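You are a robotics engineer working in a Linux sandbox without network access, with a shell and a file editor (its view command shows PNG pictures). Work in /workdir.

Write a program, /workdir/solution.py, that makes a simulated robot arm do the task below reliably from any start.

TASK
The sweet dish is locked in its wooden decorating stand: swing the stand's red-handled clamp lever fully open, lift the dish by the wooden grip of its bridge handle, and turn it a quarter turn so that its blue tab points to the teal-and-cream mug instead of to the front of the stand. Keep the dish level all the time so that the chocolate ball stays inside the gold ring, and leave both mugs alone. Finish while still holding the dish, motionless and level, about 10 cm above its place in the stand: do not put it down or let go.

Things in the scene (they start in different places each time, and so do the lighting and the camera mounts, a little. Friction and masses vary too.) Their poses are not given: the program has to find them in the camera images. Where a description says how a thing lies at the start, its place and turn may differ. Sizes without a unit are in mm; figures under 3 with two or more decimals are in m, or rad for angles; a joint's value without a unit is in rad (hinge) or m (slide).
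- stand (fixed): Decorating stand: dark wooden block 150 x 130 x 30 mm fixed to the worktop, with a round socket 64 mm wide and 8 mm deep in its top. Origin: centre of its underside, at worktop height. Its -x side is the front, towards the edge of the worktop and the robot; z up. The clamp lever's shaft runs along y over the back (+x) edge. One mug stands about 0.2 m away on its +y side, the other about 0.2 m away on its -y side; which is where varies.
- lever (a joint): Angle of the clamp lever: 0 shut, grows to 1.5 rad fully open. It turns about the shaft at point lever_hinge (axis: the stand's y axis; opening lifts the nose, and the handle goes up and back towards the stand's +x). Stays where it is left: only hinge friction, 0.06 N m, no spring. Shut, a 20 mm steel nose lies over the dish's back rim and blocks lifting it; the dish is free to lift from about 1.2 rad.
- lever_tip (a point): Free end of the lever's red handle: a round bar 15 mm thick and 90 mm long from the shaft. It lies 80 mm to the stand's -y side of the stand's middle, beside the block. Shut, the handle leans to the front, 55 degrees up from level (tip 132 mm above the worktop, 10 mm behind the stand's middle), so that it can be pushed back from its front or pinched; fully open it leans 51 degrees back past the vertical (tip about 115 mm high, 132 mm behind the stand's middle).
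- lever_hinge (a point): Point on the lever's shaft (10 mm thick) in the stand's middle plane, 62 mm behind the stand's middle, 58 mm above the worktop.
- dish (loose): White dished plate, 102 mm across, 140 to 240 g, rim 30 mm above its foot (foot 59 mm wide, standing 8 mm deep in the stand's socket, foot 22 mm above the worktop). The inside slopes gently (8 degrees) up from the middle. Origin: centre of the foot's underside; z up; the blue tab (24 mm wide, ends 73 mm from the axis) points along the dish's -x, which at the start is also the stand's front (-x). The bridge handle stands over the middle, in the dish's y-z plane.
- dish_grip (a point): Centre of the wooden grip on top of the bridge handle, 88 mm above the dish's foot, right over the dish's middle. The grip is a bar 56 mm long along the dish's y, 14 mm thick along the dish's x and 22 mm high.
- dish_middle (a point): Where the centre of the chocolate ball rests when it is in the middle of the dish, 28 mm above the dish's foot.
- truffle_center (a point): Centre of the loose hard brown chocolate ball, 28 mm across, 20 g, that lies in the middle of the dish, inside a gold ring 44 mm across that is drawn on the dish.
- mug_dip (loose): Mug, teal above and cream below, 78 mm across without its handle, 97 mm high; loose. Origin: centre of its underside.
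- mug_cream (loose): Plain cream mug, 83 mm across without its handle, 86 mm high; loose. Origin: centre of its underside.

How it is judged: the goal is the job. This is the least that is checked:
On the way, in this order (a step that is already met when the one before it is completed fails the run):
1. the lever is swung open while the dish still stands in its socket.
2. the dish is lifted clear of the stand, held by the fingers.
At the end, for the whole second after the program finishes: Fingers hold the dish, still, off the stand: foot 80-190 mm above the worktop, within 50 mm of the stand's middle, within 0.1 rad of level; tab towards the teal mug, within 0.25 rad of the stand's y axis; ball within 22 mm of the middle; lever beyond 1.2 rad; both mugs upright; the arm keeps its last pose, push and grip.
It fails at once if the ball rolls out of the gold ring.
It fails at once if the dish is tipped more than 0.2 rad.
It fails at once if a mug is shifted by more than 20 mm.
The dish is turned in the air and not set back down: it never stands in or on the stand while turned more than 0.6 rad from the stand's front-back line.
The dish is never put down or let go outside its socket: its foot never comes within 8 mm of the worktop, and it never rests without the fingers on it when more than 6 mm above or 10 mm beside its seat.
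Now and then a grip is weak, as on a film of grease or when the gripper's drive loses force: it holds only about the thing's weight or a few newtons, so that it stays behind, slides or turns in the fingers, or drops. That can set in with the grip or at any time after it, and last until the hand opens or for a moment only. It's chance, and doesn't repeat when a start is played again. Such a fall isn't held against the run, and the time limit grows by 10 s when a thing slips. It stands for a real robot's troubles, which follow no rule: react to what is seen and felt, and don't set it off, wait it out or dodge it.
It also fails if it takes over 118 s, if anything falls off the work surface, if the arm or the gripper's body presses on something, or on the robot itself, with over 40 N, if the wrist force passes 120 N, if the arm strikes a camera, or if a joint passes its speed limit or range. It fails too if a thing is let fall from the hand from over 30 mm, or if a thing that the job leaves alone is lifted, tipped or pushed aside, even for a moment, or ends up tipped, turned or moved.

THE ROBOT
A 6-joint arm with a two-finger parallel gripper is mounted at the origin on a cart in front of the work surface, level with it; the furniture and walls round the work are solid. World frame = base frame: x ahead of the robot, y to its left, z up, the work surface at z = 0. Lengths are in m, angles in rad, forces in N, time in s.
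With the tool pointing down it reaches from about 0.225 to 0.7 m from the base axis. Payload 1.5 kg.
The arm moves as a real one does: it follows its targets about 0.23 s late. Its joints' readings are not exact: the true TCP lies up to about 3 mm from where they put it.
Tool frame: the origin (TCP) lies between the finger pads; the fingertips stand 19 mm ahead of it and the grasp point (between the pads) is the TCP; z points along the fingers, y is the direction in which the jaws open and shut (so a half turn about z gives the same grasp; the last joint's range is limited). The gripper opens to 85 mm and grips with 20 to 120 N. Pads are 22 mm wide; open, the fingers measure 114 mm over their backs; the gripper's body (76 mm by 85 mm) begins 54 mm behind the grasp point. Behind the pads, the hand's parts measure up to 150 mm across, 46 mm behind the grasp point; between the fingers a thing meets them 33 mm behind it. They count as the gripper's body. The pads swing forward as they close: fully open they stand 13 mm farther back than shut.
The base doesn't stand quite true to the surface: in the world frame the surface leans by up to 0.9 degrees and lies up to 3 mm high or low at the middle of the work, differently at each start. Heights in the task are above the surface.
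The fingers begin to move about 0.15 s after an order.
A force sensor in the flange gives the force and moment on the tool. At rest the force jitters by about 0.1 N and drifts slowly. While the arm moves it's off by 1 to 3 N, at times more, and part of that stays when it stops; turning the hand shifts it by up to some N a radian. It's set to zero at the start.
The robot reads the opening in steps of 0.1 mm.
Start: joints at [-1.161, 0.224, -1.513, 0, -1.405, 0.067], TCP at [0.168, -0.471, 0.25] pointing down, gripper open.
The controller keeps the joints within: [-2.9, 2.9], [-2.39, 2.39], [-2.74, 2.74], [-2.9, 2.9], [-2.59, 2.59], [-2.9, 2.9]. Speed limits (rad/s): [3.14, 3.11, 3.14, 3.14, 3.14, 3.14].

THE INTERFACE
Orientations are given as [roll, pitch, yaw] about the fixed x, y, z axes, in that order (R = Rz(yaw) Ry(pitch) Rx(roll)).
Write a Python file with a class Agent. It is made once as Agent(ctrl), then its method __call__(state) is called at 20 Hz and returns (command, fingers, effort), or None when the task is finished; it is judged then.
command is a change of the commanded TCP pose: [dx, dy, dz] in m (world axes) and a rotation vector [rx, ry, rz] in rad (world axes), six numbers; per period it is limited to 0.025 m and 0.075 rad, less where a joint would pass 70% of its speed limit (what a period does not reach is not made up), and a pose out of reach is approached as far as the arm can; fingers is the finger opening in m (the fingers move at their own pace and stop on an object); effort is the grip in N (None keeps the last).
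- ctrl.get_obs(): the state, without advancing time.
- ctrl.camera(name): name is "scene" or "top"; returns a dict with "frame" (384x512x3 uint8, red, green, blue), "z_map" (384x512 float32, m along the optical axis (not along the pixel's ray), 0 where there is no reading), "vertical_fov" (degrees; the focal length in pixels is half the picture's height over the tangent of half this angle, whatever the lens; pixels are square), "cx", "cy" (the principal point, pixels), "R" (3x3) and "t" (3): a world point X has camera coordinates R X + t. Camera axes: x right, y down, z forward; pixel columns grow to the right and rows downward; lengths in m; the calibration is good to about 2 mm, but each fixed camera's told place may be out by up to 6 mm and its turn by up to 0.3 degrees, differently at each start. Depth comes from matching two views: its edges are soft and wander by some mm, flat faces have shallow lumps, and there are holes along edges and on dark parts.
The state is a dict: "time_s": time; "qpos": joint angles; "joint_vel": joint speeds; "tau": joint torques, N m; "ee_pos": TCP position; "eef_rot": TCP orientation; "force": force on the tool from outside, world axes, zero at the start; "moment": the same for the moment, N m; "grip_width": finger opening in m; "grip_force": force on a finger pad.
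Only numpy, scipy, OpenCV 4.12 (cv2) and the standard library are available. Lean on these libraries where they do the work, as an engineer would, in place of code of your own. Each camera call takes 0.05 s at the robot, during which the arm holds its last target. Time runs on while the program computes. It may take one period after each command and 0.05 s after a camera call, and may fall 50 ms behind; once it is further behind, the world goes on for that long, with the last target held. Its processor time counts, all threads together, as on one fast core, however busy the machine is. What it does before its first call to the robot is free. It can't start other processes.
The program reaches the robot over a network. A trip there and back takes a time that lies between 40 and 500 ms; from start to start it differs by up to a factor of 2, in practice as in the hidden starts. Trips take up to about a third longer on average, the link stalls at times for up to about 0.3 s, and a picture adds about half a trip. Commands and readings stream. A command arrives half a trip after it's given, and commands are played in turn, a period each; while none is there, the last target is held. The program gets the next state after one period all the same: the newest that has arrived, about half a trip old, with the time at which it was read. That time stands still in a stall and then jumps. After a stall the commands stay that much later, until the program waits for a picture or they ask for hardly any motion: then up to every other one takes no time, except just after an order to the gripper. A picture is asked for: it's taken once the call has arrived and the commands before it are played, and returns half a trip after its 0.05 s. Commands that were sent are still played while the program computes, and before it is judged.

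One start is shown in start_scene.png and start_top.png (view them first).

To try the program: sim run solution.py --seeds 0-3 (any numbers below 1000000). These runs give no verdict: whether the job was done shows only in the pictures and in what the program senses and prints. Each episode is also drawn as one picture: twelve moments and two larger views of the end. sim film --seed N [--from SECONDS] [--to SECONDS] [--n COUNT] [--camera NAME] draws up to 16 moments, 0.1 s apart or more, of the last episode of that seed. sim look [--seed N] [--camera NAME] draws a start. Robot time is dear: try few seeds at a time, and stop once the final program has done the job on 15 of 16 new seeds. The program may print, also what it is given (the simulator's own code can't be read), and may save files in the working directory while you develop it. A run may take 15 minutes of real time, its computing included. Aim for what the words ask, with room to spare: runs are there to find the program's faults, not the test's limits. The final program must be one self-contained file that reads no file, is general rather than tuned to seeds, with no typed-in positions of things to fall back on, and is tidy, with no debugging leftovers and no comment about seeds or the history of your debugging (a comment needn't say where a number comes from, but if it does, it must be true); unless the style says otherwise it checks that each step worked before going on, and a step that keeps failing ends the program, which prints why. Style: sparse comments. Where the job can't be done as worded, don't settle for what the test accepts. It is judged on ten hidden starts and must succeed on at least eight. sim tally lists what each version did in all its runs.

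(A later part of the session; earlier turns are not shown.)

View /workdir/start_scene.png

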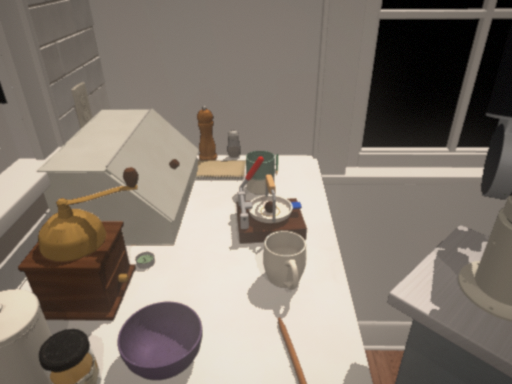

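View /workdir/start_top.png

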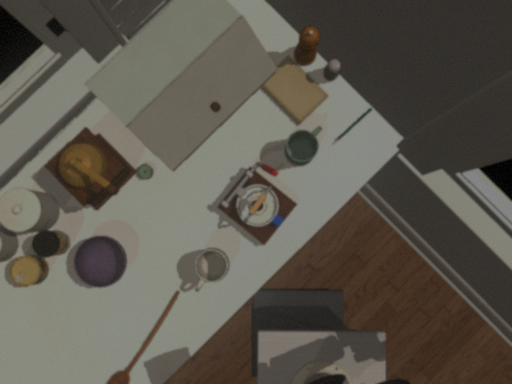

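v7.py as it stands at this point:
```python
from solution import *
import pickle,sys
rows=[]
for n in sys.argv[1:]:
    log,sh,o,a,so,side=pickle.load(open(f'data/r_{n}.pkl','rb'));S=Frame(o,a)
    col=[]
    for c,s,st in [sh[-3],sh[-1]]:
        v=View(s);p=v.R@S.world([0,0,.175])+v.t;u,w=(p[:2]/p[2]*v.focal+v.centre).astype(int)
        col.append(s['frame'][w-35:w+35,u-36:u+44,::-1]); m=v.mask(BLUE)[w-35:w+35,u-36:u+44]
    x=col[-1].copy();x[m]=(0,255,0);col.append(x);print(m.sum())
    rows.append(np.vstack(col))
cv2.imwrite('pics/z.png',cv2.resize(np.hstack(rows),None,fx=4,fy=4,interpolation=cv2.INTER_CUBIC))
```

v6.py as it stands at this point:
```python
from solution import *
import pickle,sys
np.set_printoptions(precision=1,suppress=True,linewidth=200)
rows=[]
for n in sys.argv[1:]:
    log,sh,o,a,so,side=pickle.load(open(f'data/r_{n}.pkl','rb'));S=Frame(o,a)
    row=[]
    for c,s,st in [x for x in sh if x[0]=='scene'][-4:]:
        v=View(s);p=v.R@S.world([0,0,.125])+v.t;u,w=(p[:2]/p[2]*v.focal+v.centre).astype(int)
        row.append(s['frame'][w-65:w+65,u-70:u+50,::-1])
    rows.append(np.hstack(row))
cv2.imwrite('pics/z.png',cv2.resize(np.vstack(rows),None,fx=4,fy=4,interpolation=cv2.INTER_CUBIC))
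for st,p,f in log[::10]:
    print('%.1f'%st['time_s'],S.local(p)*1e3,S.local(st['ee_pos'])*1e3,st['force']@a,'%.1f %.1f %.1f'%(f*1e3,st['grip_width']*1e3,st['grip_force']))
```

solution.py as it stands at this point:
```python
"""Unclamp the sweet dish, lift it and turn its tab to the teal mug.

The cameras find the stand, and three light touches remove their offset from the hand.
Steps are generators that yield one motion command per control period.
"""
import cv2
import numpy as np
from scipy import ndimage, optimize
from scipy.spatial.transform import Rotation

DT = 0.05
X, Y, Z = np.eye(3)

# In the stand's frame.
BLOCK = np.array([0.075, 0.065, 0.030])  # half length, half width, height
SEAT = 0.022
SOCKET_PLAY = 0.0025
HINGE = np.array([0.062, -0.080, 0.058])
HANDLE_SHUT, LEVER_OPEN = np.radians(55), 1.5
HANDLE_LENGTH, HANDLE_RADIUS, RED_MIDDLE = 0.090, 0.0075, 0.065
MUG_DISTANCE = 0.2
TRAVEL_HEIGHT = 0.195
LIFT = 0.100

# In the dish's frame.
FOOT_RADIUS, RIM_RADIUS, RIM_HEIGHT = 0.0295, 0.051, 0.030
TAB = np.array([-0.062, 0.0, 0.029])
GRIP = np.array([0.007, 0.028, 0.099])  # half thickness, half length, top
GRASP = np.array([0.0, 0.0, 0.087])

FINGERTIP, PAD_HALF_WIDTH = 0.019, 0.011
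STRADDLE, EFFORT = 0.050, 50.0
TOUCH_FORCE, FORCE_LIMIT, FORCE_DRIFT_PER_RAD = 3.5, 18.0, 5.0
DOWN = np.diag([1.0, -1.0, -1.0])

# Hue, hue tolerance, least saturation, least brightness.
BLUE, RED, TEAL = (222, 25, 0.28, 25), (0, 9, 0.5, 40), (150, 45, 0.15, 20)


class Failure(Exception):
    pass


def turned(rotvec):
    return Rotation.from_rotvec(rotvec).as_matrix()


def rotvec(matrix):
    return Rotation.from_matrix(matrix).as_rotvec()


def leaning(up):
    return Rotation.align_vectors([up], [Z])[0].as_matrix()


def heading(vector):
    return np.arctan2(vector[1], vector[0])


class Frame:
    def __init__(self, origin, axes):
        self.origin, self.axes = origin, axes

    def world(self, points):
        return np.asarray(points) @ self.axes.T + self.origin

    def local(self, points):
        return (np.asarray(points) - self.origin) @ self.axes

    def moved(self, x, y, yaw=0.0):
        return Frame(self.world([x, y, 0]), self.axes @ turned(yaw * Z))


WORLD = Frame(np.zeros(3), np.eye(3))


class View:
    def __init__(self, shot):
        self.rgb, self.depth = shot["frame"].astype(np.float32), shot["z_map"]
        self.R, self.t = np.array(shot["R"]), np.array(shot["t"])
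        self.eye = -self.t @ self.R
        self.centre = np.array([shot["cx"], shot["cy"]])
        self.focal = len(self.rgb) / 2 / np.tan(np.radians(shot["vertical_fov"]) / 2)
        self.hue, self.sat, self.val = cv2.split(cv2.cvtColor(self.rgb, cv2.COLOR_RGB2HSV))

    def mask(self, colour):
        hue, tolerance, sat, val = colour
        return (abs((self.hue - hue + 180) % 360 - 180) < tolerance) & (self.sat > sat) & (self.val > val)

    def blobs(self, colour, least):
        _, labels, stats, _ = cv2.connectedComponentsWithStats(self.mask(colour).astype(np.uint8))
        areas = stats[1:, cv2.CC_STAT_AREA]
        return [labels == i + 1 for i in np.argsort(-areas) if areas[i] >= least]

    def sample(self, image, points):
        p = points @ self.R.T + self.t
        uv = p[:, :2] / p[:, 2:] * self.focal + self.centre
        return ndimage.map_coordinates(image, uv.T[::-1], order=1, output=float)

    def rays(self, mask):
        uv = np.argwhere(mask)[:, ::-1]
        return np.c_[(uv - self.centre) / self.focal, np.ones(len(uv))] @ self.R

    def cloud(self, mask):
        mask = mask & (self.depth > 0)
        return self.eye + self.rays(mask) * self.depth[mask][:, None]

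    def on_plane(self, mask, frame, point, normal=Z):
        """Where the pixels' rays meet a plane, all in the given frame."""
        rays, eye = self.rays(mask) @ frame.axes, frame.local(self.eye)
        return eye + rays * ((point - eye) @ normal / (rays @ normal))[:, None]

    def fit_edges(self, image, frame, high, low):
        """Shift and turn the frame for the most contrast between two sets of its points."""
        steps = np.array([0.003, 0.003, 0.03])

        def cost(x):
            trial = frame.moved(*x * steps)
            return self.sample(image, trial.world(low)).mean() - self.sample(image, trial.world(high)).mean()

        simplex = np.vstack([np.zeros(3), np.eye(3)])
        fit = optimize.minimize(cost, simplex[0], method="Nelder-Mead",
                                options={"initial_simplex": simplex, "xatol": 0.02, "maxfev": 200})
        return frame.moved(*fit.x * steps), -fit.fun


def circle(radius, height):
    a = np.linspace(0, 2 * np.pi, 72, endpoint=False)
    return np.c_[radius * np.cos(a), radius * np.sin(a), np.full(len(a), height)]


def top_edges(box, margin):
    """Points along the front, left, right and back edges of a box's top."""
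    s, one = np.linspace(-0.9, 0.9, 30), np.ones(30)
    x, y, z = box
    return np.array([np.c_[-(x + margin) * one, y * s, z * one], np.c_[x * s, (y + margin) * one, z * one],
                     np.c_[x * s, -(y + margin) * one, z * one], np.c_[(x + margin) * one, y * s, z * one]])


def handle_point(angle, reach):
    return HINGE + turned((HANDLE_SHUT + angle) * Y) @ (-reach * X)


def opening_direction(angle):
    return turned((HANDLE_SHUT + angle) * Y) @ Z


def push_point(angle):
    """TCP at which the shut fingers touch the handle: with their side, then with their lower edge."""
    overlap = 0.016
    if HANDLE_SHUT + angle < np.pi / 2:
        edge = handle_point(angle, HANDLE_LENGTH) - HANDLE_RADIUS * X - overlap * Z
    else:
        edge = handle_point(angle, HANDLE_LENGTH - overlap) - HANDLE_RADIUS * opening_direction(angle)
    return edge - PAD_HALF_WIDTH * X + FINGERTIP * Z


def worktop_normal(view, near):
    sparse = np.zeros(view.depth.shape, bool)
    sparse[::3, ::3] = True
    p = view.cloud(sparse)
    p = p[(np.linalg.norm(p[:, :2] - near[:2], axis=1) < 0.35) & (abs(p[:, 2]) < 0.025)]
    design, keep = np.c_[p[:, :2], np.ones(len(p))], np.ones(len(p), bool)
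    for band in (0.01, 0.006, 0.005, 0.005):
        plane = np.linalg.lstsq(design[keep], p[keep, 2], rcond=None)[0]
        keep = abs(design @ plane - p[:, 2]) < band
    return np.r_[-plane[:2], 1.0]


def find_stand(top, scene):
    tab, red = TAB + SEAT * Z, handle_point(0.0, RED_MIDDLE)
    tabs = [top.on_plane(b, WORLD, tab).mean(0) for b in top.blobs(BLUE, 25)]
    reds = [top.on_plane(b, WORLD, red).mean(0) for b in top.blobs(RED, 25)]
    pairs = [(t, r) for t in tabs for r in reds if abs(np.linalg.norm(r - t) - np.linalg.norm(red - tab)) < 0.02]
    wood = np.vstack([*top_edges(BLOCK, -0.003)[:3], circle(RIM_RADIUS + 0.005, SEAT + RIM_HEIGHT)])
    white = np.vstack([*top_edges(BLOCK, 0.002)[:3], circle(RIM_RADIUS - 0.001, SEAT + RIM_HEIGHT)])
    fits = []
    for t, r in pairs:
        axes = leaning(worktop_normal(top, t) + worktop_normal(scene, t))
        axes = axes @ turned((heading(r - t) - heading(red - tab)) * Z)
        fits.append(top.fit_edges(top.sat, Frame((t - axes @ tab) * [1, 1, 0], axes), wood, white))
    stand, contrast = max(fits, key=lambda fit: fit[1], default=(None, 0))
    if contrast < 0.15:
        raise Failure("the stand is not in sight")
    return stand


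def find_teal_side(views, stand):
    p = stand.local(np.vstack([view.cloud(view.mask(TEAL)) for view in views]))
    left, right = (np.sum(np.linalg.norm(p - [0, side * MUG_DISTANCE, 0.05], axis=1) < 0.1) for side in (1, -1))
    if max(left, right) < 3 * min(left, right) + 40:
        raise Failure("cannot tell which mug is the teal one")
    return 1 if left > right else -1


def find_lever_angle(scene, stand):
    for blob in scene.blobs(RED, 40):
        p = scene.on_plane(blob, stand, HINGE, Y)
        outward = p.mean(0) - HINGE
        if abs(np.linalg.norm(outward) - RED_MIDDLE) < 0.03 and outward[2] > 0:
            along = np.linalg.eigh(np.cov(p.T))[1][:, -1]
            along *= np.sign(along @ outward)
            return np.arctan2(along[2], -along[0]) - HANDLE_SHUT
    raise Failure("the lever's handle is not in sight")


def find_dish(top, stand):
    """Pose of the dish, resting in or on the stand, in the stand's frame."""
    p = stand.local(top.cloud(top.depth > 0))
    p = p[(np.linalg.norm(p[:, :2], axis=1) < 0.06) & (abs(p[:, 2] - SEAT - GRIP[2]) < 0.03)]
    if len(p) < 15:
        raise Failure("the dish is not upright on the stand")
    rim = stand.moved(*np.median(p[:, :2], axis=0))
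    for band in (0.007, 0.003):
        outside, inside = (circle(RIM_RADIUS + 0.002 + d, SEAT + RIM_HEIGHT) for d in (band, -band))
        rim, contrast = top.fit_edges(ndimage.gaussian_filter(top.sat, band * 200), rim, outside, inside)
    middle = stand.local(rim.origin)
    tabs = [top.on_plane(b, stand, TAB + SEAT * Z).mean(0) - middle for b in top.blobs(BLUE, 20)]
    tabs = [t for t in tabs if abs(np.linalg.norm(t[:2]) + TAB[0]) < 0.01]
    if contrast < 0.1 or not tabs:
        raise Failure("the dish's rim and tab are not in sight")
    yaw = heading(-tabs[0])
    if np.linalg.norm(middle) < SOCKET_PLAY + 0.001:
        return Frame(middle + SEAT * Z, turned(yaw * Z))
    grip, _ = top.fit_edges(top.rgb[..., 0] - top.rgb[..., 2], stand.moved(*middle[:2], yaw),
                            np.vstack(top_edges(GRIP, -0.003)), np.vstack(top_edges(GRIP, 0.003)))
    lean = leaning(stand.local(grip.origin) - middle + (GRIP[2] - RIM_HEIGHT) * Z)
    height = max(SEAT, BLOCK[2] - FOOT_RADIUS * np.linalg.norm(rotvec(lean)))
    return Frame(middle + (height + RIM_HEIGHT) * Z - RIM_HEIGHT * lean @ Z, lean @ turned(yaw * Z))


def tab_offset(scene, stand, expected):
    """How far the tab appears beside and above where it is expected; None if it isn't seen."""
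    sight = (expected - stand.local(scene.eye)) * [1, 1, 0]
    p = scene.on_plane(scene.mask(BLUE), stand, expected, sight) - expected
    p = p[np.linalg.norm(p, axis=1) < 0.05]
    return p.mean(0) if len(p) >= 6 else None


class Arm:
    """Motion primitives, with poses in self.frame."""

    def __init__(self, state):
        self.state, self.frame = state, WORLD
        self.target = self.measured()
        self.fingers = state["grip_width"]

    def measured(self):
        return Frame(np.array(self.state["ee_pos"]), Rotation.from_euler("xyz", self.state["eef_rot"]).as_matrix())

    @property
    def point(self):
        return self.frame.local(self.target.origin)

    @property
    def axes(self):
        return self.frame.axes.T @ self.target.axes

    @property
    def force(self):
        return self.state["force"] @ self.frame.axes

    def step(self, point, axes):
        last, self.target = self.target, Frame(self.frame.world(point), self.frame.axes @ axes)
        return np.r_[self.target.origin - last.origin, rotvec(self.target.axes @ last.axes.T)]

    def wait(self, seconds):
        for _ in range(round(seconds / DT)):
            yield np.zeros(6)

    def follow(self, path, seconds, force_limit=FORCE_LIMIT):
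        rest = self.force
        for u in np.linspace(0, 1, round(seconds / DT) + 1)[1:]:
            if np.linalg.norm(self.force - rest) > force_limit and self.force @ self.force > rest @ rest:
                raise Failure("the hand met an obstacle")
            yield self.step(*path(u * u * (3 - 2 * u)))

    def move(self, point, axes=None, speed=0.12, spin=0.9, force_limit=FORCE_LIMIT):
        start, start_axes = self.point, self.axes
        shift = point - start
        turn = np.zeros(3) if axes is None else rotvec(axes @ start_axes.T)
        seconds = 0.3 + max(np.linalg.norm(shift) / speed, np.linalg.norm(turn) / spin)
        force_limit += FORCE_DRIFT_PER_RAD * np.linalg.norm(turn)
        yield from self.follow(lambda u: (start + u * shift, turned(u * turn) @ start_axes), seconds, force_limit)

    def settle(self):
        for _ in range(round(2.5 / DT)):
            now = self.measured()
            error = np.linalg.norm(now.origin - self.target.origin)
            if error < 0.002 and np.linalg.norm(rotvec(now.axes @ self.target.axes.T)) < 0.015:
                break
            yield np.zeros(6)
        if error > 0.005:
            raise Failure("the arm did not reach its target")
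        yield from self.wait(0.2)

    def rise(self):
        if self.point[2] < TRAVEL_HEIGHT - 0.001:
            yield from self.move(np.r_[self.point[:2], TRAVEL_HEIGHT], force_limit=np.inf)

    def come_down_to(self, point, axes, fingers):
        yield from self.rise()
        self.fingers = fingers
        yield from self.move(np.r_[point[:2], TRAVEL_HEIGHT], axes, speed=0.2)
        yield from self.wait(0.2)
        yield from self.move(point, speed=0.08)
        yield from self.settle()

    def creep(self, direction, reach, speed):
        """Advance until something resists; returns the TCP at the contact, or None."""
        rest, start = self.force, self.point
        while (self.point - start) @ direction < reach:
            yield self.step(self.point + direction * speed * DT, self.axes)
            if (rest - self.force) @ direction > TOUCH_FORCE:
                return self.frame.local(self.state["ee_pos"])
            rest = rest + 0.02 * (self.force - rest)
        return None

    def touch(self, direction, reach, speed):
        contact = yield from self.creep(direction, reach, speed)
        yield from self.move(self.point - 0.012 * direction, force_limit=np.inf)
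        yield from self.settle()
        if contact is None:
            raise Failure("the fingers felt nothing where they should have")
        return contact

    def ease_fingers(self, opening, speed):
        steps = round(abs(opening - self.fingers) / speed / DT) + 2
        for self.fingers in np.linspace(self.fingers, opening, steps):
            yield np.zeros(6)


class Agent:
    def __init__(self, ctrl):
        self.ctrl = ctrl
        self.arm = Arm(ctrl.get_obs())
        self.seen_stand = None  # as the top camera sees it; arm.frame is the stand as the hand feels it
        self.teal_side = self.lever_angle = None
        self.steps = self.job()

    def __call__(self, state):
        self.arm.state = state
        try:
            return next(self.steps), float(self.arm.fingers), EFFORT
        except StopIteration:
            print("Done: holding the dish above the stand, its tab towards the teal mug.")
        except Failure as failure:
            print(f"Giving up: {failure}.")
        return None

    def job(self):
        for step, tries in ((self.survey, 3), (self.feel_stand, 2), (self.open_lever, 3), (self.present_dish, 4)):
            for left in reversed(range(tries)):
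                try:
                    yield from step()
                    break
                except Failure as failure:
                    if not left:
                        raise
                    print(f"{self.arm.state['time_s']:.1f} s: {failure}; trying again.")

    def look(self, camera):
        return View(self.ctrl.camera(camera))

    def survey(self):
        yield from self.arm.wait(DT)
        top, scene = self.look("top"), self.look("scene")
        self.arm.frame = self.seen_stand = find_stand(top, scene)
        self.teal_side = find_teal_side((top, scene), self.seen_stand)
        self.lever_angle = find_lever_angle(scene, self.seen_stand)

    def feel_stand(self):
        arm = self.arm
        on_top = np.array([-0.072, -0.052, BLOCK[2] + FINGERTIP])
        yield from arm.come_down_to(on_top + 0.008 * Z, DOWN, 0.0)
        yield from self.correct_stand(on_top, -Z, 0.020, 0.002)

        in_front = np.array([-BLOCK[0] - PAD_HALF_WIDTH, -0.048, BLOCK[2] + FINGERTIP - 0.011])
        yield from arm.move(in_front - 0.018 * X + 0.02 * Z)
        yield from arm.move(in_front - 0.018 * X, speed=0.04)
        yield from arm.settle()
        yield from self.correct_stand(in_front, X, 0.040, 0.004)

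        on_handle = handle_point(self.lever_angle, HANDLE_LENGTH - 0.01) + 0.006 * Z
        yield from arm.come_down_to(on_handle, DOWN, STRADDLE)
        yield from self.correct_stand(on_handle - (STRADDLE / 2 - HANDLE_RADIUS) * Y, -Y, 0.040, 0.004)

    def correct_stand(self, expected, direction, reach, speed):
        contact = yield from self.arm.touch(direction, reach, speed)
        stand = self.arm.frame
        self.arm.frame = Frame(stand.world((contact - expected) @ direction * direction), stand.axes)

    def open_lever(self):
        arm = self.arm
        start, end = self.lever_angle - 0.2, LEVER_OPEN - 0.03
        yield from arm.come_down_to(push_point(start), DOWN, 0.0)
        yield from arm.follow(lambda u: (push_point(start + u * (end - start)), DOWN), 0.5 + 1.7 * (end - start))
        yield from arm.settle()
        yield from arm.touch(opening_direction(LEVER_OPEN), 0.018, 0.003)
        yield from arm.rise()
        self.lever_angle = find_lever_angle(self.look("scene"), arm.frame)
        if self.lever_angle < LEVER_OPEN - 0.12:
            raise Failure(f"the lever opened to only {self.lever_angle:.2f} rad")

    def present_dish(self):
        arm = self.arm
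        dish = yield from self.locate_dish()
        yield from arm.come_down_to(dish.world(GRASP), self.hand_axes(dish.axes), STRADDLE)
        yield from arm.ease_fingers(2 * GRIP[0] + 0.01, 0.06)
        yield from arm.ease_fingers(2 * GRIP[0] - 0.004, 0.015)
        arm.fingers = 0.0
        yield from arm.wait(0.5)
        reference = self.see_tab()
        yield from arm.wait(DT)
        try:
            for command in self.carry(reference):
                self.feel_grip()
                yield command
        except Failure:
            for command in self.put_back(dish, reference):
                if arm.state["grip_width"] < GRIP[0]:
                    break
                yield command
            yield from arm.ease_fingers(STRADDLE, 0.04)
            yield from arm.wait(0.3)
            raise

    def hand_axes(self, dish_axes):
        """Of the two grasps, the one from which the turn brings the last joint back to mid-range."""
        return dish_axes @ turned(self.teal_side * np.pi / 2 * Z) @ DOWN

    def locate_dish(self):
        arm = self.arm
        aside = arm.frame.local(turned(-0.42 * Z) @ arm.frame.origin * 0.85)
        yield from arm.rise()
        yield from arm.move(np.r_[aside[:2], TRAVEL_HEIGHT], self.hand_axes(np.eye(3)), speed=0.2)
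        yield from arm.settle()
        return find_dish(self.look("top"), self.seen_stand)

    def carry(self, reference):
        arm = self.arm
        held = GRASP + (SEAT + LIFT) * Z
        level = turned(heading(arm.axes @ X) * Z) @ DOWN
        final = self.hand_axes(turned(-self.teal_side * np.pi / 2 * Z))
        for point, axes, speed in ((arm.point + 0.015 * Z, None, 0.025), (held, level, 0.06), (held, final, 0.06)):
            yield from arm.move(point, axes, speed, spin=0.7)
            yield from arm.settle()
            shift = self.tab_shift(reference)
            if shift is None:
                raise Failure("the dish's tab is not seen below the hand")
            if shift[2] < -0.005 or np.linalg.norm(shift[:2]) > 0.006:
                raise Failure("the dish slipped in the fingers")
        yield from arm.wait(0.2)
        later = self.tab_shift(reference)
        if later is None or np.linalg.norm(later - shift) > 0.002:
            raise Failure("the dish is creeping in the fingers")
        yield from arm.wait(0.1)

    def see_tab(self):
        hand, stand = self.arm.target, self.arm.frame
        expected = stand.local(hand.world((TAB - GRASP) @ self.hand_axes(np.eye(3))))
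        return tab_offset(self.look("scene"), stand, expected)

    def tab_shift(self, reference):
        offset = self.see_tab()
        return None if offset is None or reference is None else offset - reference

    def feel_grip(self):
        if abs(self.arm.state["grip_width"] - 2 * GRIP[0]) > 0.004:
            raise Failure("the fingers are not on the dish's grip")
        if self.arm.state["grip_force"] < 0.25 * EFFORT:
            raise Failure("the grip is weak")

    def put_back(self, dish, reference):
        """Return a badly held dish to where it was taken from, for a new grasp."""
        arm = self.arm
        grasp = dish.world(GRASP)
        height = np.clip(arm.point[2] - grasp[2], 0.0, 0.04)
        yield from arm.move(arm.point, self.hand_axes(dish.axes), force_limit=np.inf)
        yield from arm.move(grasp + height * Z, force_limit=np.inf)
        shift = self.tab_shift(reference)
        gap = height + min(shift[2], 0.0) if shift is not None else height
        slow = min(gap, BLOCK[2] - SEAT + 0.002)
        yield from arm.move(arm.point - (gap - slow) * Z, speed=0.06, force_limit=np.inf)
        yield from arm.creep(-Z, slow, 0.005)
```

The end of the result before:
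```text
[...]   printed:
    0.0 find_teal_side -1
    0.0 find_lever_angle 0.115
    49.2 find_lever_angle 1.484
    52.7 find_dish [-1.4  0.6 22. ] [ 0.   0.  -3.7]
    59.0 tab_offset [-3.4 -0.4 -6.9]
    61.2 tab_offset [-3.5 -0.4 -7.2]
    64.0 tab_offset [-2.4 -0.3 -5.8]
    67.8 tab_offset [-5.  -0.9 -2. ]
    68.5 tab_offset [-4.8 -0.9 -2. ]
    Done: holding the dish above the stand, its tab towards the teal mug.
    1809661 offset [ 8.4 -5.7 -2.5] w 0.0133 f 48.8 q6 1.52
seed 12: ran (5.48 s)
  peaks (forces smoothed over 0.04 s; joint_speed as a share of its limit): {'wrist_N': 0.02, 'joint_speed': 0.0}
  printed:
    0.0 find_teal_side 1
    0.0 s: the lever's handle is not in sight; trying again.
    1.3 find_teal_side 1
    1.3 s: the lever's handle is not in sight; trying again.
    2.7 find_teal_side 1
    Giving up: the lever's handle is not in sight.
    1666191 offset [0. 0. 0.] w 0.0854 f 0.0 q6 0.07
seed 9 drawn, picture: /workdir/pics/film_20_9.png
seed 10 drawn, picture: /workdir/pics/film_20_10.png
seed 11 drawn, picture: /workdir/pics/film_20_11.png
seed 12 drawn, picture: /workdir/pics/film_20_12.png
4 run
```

```bash
cd /workdir; cat > v8.py <<'E'
from solution import *
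import pickle,glob
np.set_printoptions(precision=3,suppress=True,linewidth=200)
log,sh,o,a,so,side=pickle.load(open('data/r_1666191.pkl','rb'));S=Frame(o,a)
v=View(sh[1][1])
for b in v.blobs(RED,10): print(b.sum(),v.on_plane(b,S,HINGE,Y).mean(0)-HINGE,np.median(v.sat[b]),np.median(v.rgb[b],0))
x=sh[1][1]['frame'][...,::-1].copy();y=x.copy();y[v.mask(RED)]=(0,255,0)
cv2.imwrite('pics/z.png',cv2.resize(np.hstack([x[130:290,170:330],y[130:290,170:330],sh[0][1]['frame'][130:290,170:330,::-1]]),None,fx=3,fy=3))
for f in glob.glob('data/r_*'):
    log,sh,o,a,so,side=pickle.load(open(f,'rb'));S=Frame(so,a);out=[]
    for k in(0,1):
        v=View(sh[k][1])
        for col,p in(((0,9,.25,40),handle_point(.05,.065)),((222,25,.2,25),TAB+SEAT*Z)):
            m=v.mask(col);q=v.on_plane(m,S,p,S.local(v.eye)-p);k2=np.linalg.norm(q-p,axis=1)<.02
            out.append(np.median(v.sat[m][k2]))
        p=S.local(v.cloud(v.mask(TEAL)));out+=[np.sum(np.linalg.norm(p-[0,s*.2,.05],axis=1)<.1) for s in(side,-side)]
    print(f,np.round(out,2).tolist())
E
python3 v8.py
```

View /workdir/pics/z.png

```text
data/r_1628224.pkl [0.56, 0.59, 369.0, 0.0, 0.66, 0.61, 0.0, 0.0]
data/r_1890575.pkl [0.78, 0.63, 719.0, 0.0, 0.82, 0.77, 1860.0, 0.0]
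data/r_1898767.pkl [0.8, 0.72, 667.0, 0.0, 0.85, 0.78, 306.0, 0.0]
data/r_1652618.pkl [0.87, 0.76, 672.0, 0.0, 0.65, 0.65, 4.0, 0.0]
data/r_1979860.pkl [0.79, 0.75, 670.0, 0.0, 0.83, 0.75, 491.0, 0.0]
data/r_1809661.pkl [0.78, 0.77, 681.0, 0.0, 0.83, 0.79, 438.0, 0.0]
data/r_1951386.pkl [0.85, 0.77, 710.0, 0.0, 0.56, 0.59, 6.0, 0.0]
data/r_1870281.pkl [0.89, 0.76, 629.0, 0.0, 0.87, 0.68, 345.0, 0.0]
data/r_1757023.pkl [0.63, 0.57, 486.0, 0.0, 0.58, 0.53, 0.0, 0.0]
data/r_1897874.pkl [0.81, 0.71, 738.0, 0.0, 0.58, 0.63, 9.0, 0.0]
data/r_1666191.pkl [0.73, 0.66, 713.0, 0.0, 0.32, 0.76, 1668.0, 0.0]
data/r_1960228.pkl [0.77, 0.71, 619.0, 0.0, 0.83, 0.76, 587.0, 0.0]
```

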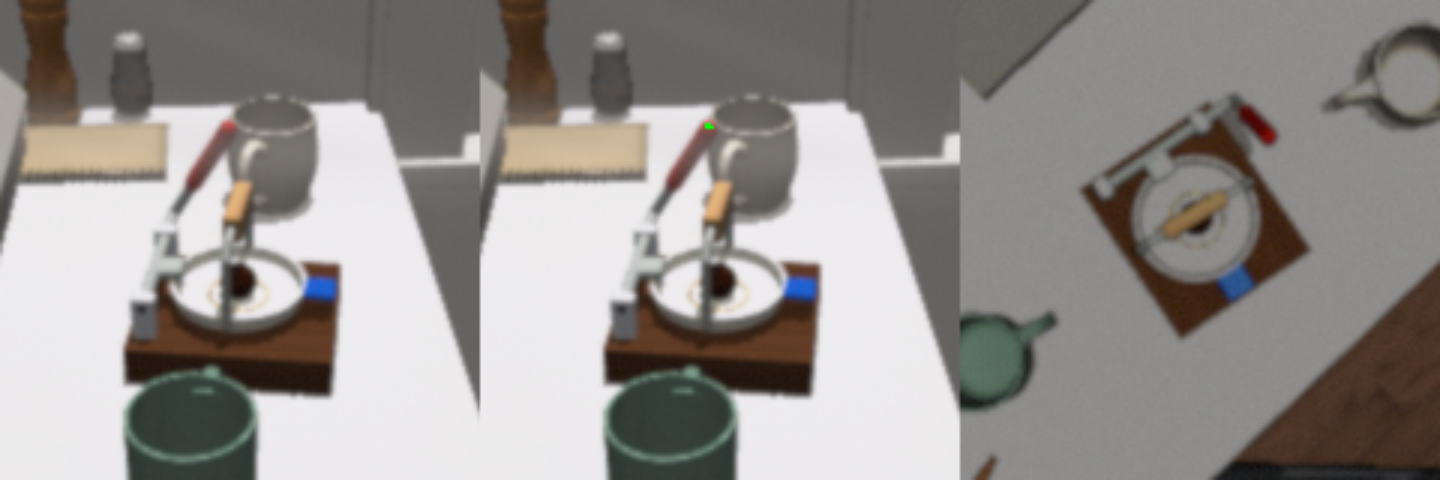

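```bash
cd /workdir; head -10 ed.py > edh.py; sed -i '$d' edh.py; cat edh.py > ed.py; cat >> ed.py <<'E'
rep("BLUE, RED, TEAL = (222, 25, 0.28, 25), (0, 9, 0.5, 40), (150, 45, 0.15, 20)",
    "BLUE, RED, TEAL = (222, 25, 0.14, 16), (358, 12, 0.18, 24), (150, 40, 0.06, 8)")
rep("least brightness","least chroma")
rep("""        self.hue, self.sat, self.val = cv2.split(cv2.cvtColor(self.rgb, cv2.COLOR_RGB2HSV))
""","""        sparse = self.rgb[::4, ::4].reshape(-1, 3) + 1
        self.rgb /= np.median(sparse / sparse.mean(1, keepdims=True), axis=0)  # white balance
        self.hue, self.sat, value = cv2.split(cv2.cvtColor(self.rgb, cv2.COLOR_RGB2HSV))
        self.chroma = self.sat * value
""")
rep("hue, tolerance, sat, val = colour","hue, tolerance, sat, chroma = colour")
rep("(self.val > val)","(self.chroma > chroma)")
rep("""                self.feel_grip()
                yield command
""","""                yield command
                self.feel_grip()
""")
rep("""                if arm.state["grip_width"] < GRIP[0]:
                    break
                yield command
""","""                yield command
                if arm.state["grip_width"] < GRIP[0]:
                    break
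""")
rep("""        yield from arm.move(grasp + height * Z, force_limit=np.inf)
""","""        yield from arm.move(grasp + height * Z, force_limit=np.inf)
        yield from arm.settle()
""")
rep("contrast < 0.15","contrast < 0.03");rep("contrast < 0.1 ","contrast < 0.03 ")
open('solution.py','w').write(s)
E
python3 ed.py; cat > v9.py <<'E'
from solution import *
import pickle,glob
np.set_printoptions(precision=1,suppress=True,linewidth=200)
rng=np.random.default_rng(0)
def glare(s,p,amp):
    v=View(s);q=v.R@p+v.t;u,w=q[:2]/q[2]*v.focal+v.centre+rng.normal(0,25,2)
    yy,xx=np.mgrid[:384,:512];g=amp*np.exp(-((xx-u)**2+(yy-w)**2)/2/rng.uniform(25,60)**2)
    f=((s['frame']/255.)**2.2+g[...,None])**(1/2.2)*255+rng.normal(0,1.5*(amp>0),(384,512,3))
    return View({**s,'frame':np.clip(f,0,255).astype(np.uint8)})
R={}
for f in sorted(glob.glob('data/r_*')):
    log,sh,o,a,so,side=pickle.load(open(f,'rb'));S=Frame(so,a);F=Frame(o,a)
    for amp in(0,.05,.05,.1,.1,.2,.2):
      r=R.setdefault(amp,[]);G=lambda k:glare(sh[k][1],S.world([0,0,.1]),amp)
      try:
        top,sc=G(0),G(1);T=find_stand(top,sc);assert find_teal_side((top,sc),T)==side
        row=[*S.local(T.origin)[:2]*1e3,np.degrees(rotvec(S.axes.T@T.axes)[2]),np.degrees(find_lever_angle(sc,T))]
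        if len(sh)==9:
            d=find_dish(G(3),T);row+=[np.degrees(find_lever_angle(G(2),F)),*d.origin[:2]*1e3,np.degrees(np.linalg.norm(rotvec(d.axes)[:2]))]
            d=find_dish(View(sh[3][1]),S)
            e=turned(-side*np.pi/2*Z)@TAB+(SEAT+LIFT)*Z
            st=rng.bit_generator.state;t=[]
            for k,p in((4,d.world(TAB)),(7,e),(8,e)): rng.bit_generator.state=st;t.append(tab_offset(G(k),F,p))
            row+=[np.linalg.norm((t[1]-t[0])[:2])*1e3,(t[1]-t[0])[2]*1e3,np.linalg.norm(t[2]-t[1])*1e3]
            r.append(row)
      except Exception as e: print(f,amp,repr(e))
print('sx sy syaw lev0 lev1 dx dy dtilt lat vert creep')
for k,r in R.items(): print(k,len(r),'\n',np.min(r,0),'\n',np.max(r,0))
E
python3 v9.py
```

```text
data/r_1628224.pkl 0.2 Failure('the stand is not in sight')
data/r_1628224.pkl 0.2 Failure('the stand is not in sight')
data/r_1652618.pkl 0.2 Failure("the lever's handle is not in sight")
data/r_1652618.pkl 0.2 Failure("the lever's handle is not in sight")
data/r_1666191.pkl 0.2 Failure('the stand is not in sight')
data/r_1666191.pkl 0.2 Failure('the stand is not in sight')
data/r_1757023.pkl 0.1 Failure('the stand is not in sight')
data/r_1757023.pkl 0.2 Failure("the dish's rim and tab are not in sight")
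data/r_1757023.pkl 0.2 Failure('the stand is not in sight')
data/r_1809661.pkl 0.2 Failure('the stand is not in sight')
data/r_1870281.pkl 0.1 Failure('the stand is not in sight')
data/r_1870281.pkl 0.2 Failure('the stand is not in sight')
data/r_1870281.pkl 0.2 Failure('the stand is not in sight')
data/r_1890575.pkl 0.2 Failure('the stand is not in sight')
data/r_1898767.pkl 0.2 Failure('the stand is not in sight')
data/r_1951386.pkl 0.2 Failure('the stand is not in sight')
data/r_1960228.pkl 0.2 Failure('the stand is not in sight')
data/r_1960228.pkl 0.2 Failure('the stand is not in sight')
data/r_1979860.pkl 0.2 Failure("the dish's rim and tab are not in sight")
data/r_1979860.pkl 0.2 Failure("the dish's rim and tab are not in sight")
sx sy syaw lev0 lev1 dx dy dtilt lat vert creep
0 9 
 [-0.1 -0.1 -0.2  1.7 84.7 -1.7 -0.2  0.   0.3  1.7  0.1] 
 [ 0.1  0.   0.   7.3 87.4 -0.1  0.7  0.  12.9  4.5  1. ]
0.05 18 
 [-0.2 -0.2 -1.3  1.1 84.8 -1.5 -0.5  0.   0.3 -2.   0.1] 
 [ 1.2  0.5  0.7  6.8 87.7  2.5  2.7  0.   2.4  4.8  1.2]
0.1 17 
 [-0.3 -0.2 -1.5  0.5 84.2 -1.9 -0.6  0.   0.3  0.5  0. ] 
 [ 0.9  0.7  0.6  6.9 88.1  0.4  2.6  0.   3.8  4.7  0.8]
0.2 5 
 [-0.1 -0.2 -0.6 -0.2 85.1 -1.9 -0.9  0.   0.1  1.2  0.2] 
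 [ 0.9  0.6  0.7  5.9 87.4 -0.8  1.2  0.   6.8  4.1  1.9]
```

```bash
cd /workdir; cat edh.py > ed.py; cat >> ed.py <<'E'
between("    p = scene.on_plane(scene.mask(BLUE)","\n\nclass Arm",'''    blue = scene.mask(BLUE)
    p = scene.on_plane(blue, stand, expected, sight) - expected
    sat = scene.sat[blue] * (np.linalg.norm(p, axis=1) < 0.05)
    p = p[sat > 0.5 * sat.max(initial=0)]
    if len(p) < 6:
        return None
    distance = np.linalg.norm(p - np.median(p, axis=0), axis=1)
    return p[distance < distance.min() + 0.018].mean(0)
''')
rep("(358, 12, 0.18, 24)","(358, 12, 0.14, 18)")
open('solution.py','w').write(s)
E
python3 ed.py; python3 v9.py; python3 v7.py 1979860 1809661 1757023 1960228 1628224 1652618
```

View /workdir/pics/z.png

```text
data/r_1628224.pkl 0.2 Failure("the dish's rim and tab are not in sight")
data/r_1757023.pkl 0.1 Failure('the stand is not in sight')
data/r_1757023.pkl 0.1 Failure("the dish's rim and tab are not in sight")
data/r_1757023.pkl 0.2 Failure('the stand is not in sight')
data/r_1757023.pkl 0.2 Failure('the stand is not in sight')
data/r_1809661.pkl 0.1 Failure("the dish's rim and tab are not in sight")
data/r_1809661.pkl 0.2 Failure('the stand is not in sight')
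data/r_1809661.pkl 0.2 Failure('the stand is not in sight')
data/r_1870281.pkl 0.1 Failure('the stand is not in sight')
data/r_1870281.pkl 0.1 Failure('the stand is not in sight')
data/r_1870281.pkl 0.2 Failure('the stand is not in sight')
data/r_1870281.pkl 0.2 Failure('the stand is not in sight')
data/r_1890575.pkl 0.2 Failure('the stand is not in sight')
data/r_1951386.pkl 0.2 Failure('the stand is not in sight')
data/r_1979860.pkl 0.2 Failure('the stand is not in sight')
data/r_1979860.pkl 0.2 Failure('the stand is not in sight')
sx sy syaw lev0 lev1 dx dy dtilt lat vert creep
0 9 
 [-0.1 -0.1 -0.2  1.4 84.6 -1.7 -0.3  0.   0.2  1.5  0. ] 
 [ 0.1  0.   0.   7.6 87.9 -0.   0.7  0.   2.1  4.9  0.9]
0.05 18 
 [-0.3 -0.9 -0.5  1.4 84.6 -1.6 -0.4  0.   0.1  1.2  0. ] 
 [ 0.6  0.3  0.7  7.2 87.5  1.9  1.6  0.   2.   4.6  1. ]
0.1 15 
 [-0.3 -0.3 -1.   1.1 84.8 -1.9 -0.4  0.   0.3  0.9  0. ] 
 [ 0.9  0.5  0.5  7.1 87.2  0.7  1.   0.   2.4  4.9  0.7]
0.2 10 
 [-0.2 -0.3 -0.5  1.1 84.6 -1.7 -3.5  0.   0.2  0.9  0. ] 
 [ 1.4  0.4  0.6  5.8 87.3  0.9  1.5  0.   1.9  3.9  0.9]
60
61
61
78
65
65
```

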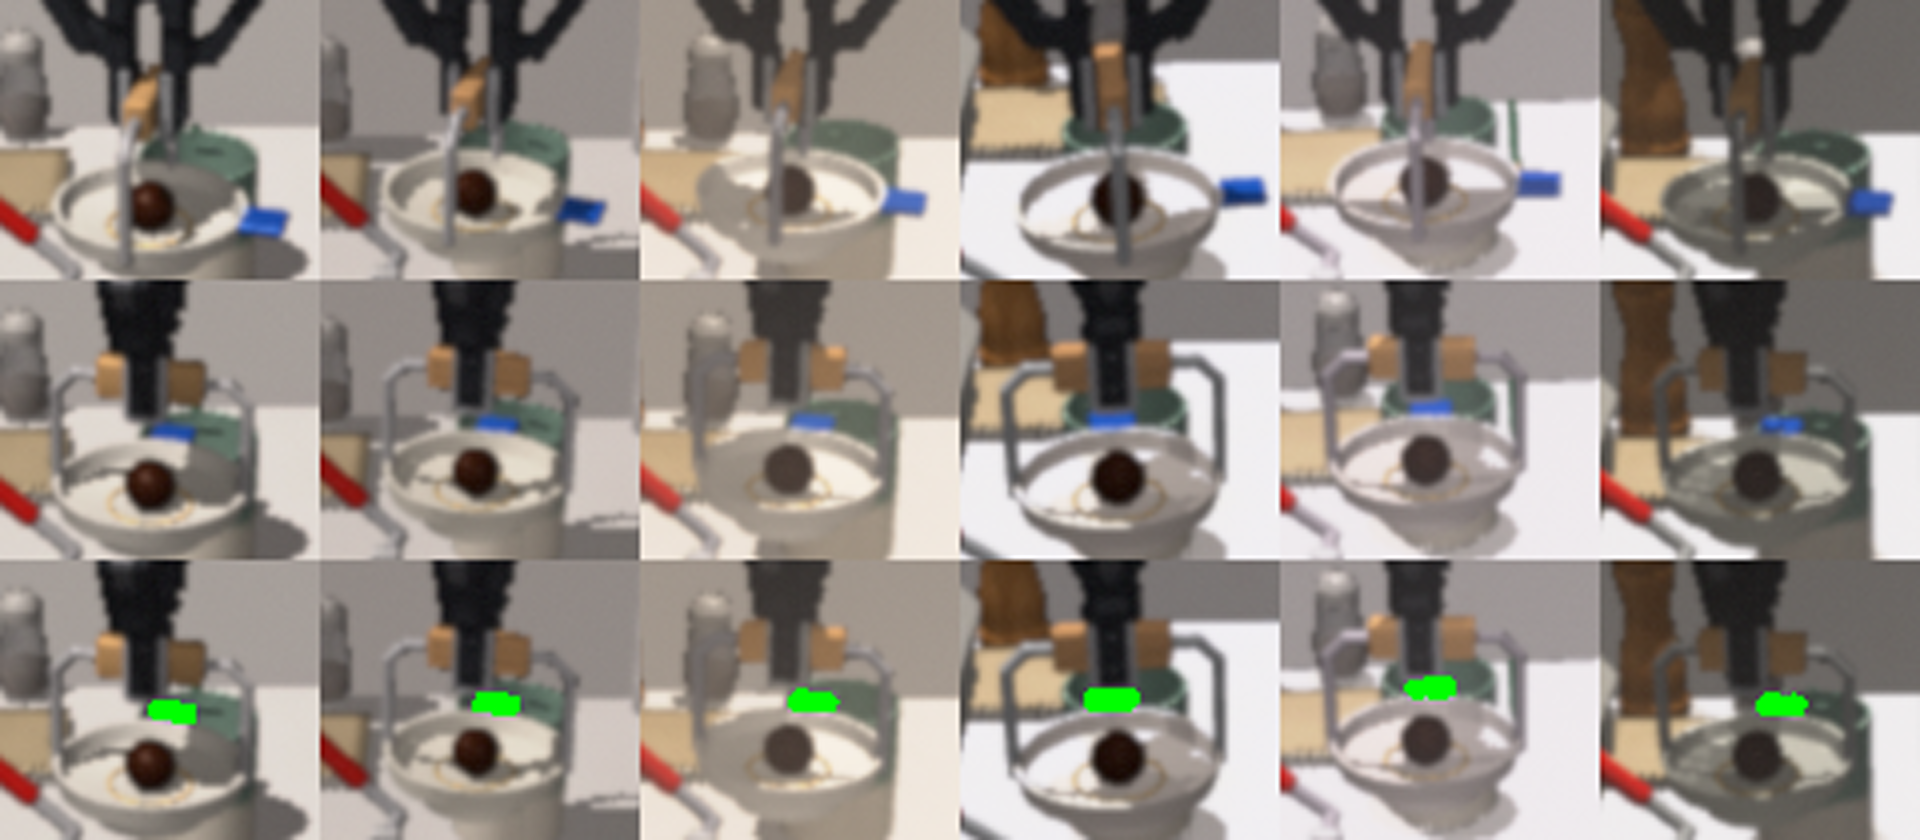

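```bash
cd /workdir; cat edh.py > ed.py; cat >> ed.py <<'E'
rep("        self.chroma = self.sat * value\n","        self.chroma = self.sat * value\n        self.woodiness = self.sat - 0.5 * value / 255\n")
rep("top.fit_edges(top.sat,","top.fit_edges(top.woodiness,")
rep("gaussian_filter(top.sat,","gaussian_filter(top.woodiness,")
open('solution.py','w').write(s)
E
python3 ed.py; python3 v9.py;  cat solution.py dev_tail.py inj.py > dev2.py; sim run dev2.py --seeds 12
```

```text
data/r_1666191.pkl 0.2 Failure('the stand is not in sight')
data/r_1757023.pkl 0.2 Failure('the stand is not in sight')
data/r_1870281.pkl 0.1 Failure('the stand is not in sight')
data/r_1870281.pkl 0.1 Failure('the stand is not in sight')
data/r_1870281.pkl 0.2 Failure('the stand is not in sight')
data/r_1870281.pkl 0.2 Failure('the stand is not in sight')
data/r_1960228.pkl 0.2 Failure('the stand is not in sight')
sx sy syaw lev0 lev1 dx dy dtilt lat vert creep
0 9 
 [-0.5 -0.1 -0.1  1.4 84.6 -1.5 -0.2  0.   0.2  1.5  0. ] 
 [-0.1  0.3  0.1  7.6 87.9  0.1  0.7  0.   2.1  4.9  0.9]
0.05 18 
 [-0.7 -0.7 -0.5  1.5 84.  -1.1 -0.6  0.   0.2  1.2  0. ] 
 [ 0.1  0.5  0.4  7.4 87.5  0.5  1.7  0.   2.5  4.8  1.1]
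0.1 18 
 [-0.8 -0.6 -0.4  1.2 84.9 -1.3 -1.   0.   0.2  0.2  0. ] 
 [ 0.7  0.9  0.6  7.4 87.4  0.4  1.4  0.   2.3  4.8  0.9]
0.2 16 
 [-0.8 -1.2 -1.   0.1 84.5 -1.4 -0.8  0.   0.2  0.8  0. ] 
 [ 0.4  1.   1.1  6.7 87.6  1.   1.9  0.   2.5  4.4  1.1]
seed 12: ran (114.08 s)
  peaks (forces smoothed over 0.04 s; joint_speed as a share of its limit): {'wrist_N': 21.24, 'joint_speed': 0.41}
  printed:
    0.0 find_teal_side 1
    0.0 find_lever_angle 0.080
    47.7 find_lever_angle 1.517
    51.7 find_dish [-1.4 -0.3 22. ] [ 0.   0.  -2.5]
    58.3 tab_offset [-2.6 -0.1 -2.6]
    60.6 tab_offset [ -3.7  -0.2 -17.8]
    62.1 tab_offset [ -3.7  -0.2 -17.9]
    64.4 s: the dish slipped in the fingers; trying again.
    67.5 find_dish [-2.8 -0.1 22. ] [ 0.   0.  -2.8]
    74.2 tab_offset [-3.  -0.1 -2.6]
    76.7 tab_offset [-3.3 -0.2 -3.8]
    79.8 tab_offset [-2.5 -0.1 -2.8]
    85.9 tab_offset [-2.6 -0.1 -2.5]
    91.0 s: injected weak signal; trying again.
    94.3 find_dish [-2.9 -0.1 22. ] [ 0.  0. -3.]
    100.8 tab_offset [-3.  -0.1 -2.6]
    103.5 tab_offset [-3.  -0.1 -3.2]
    106.6 tab_offset [-2.3 -0.1 -2.9]
    110.5 tab_offset [-3.8 -0.6 -1.7]
    111.5 tab_offset [-4.3 -0.6 -2.3]
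    Done: holding the dish above the stand, its tab towards the teal mug.
    1666191 offset [-1.4 -5.2  1.6] w 0.0133 f 48.9 q6 2.11
seed 12 drawn, picture: /workdir/pics/film_21_12.png
1 run
```

```bash
cd /workdir; cat > inj2.py <<'E'
_B=Agent
class Agent(_B):
    n=0
    def carry(s,ref):
        s.n+=1; a=s.arm
        if s.n==1:
            yield from a.move(a.point+.016*Z,speed=.025)
            yield from a.move(a.point+[-.004,.007,0],turned(-.4*s.teal_side*Z)@a.axes)
            yield from a.wait(.5); a.fingers=.024
            yield from a.wait(.5)
            yield from a.move(a.point+.05*Z); a.fingers=0
            yield from a.wait(1.5)
            raise Failure('injected drop')
        yield from _B.carry(s,ref)
    def feel_grip(s):
        if s.n>1: _B.feel_grip(s)
E
cat solution.py dev_tail.py inj2.py > dev2.py; sim run dev2.py --seeds 13 | tee o.txt; python3 v6.py $(grep -o '[0-9]* offset' o.txt | cut -d' ' -f1) >/dev/null
```

View /workdir/pics/z.png

```text
seed 13: stopped at 118.01 s: out of time (118.01 s)
  peaks (forces smoothed over 0.04 s; joint_speed as a share of its limit): {'wrist_N': 18.68, 'joint_speed': 0.33}
  printed:
    0.0 find_teal_side -1
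    0.0 find_lever_angle 0.032
    44.8 find_lever_angle 1.496
    48.3 find_dish [-0.7  0.5 22. ] [ 0.  0. -3.]
    54.6 tab_offset [-3.9 -0.1 -4.6]
    61.8 s: injected drop; trying again.
    64.4 find_dish [-1.1  1.7 22. ] [ 0.   0.  21.4]
    70.9 tab_offset [-5.7 -0.1  1. ]
    73.0 tab_offset [-5.3 -0.1  1. ]
    76.0 tab_offset [-4.9 -0.1  1.9]
    79.3 tab_offset [-12.7  -1.3   6.2]
    83.2 tab_offset [-5.5 -0.1  1.5]
    88.1 s: the dish slipped in the fingers; trying again.
    91.2 find_dish [-1.3  1.5 22. ] [ 0.   0.  21.3]
    97.6 tab_offset [-5.4 -0.1  1.1]
    99.8 tab_offset [-5.9 -0.1  1. ]
    102.7 tab_offset [-4.8 -0.1  1.9]
    105.9 tab_offset [-13.1  -1.3   6.5]
    109.7 tab_offset [-5.5 -0.1  1.2]
    114.8 s: the dish slipped in the fingers; trying again.
seed 13 drawn, picture: /workdir/pics/film_22_13.png
1 run
Traceback (most recent call last):
  File "/workdir/v6.py", line 12, in <module>
    cv2.imwrite('pics/z.png',cv2.resize(np.vstack(rows),None,fx=4,fy=4,interpolation=cv2.INTER_CUBIC))
                                        ~~~~~~~~~^^^^^^
ValueError: need at least one array to concatenate
```

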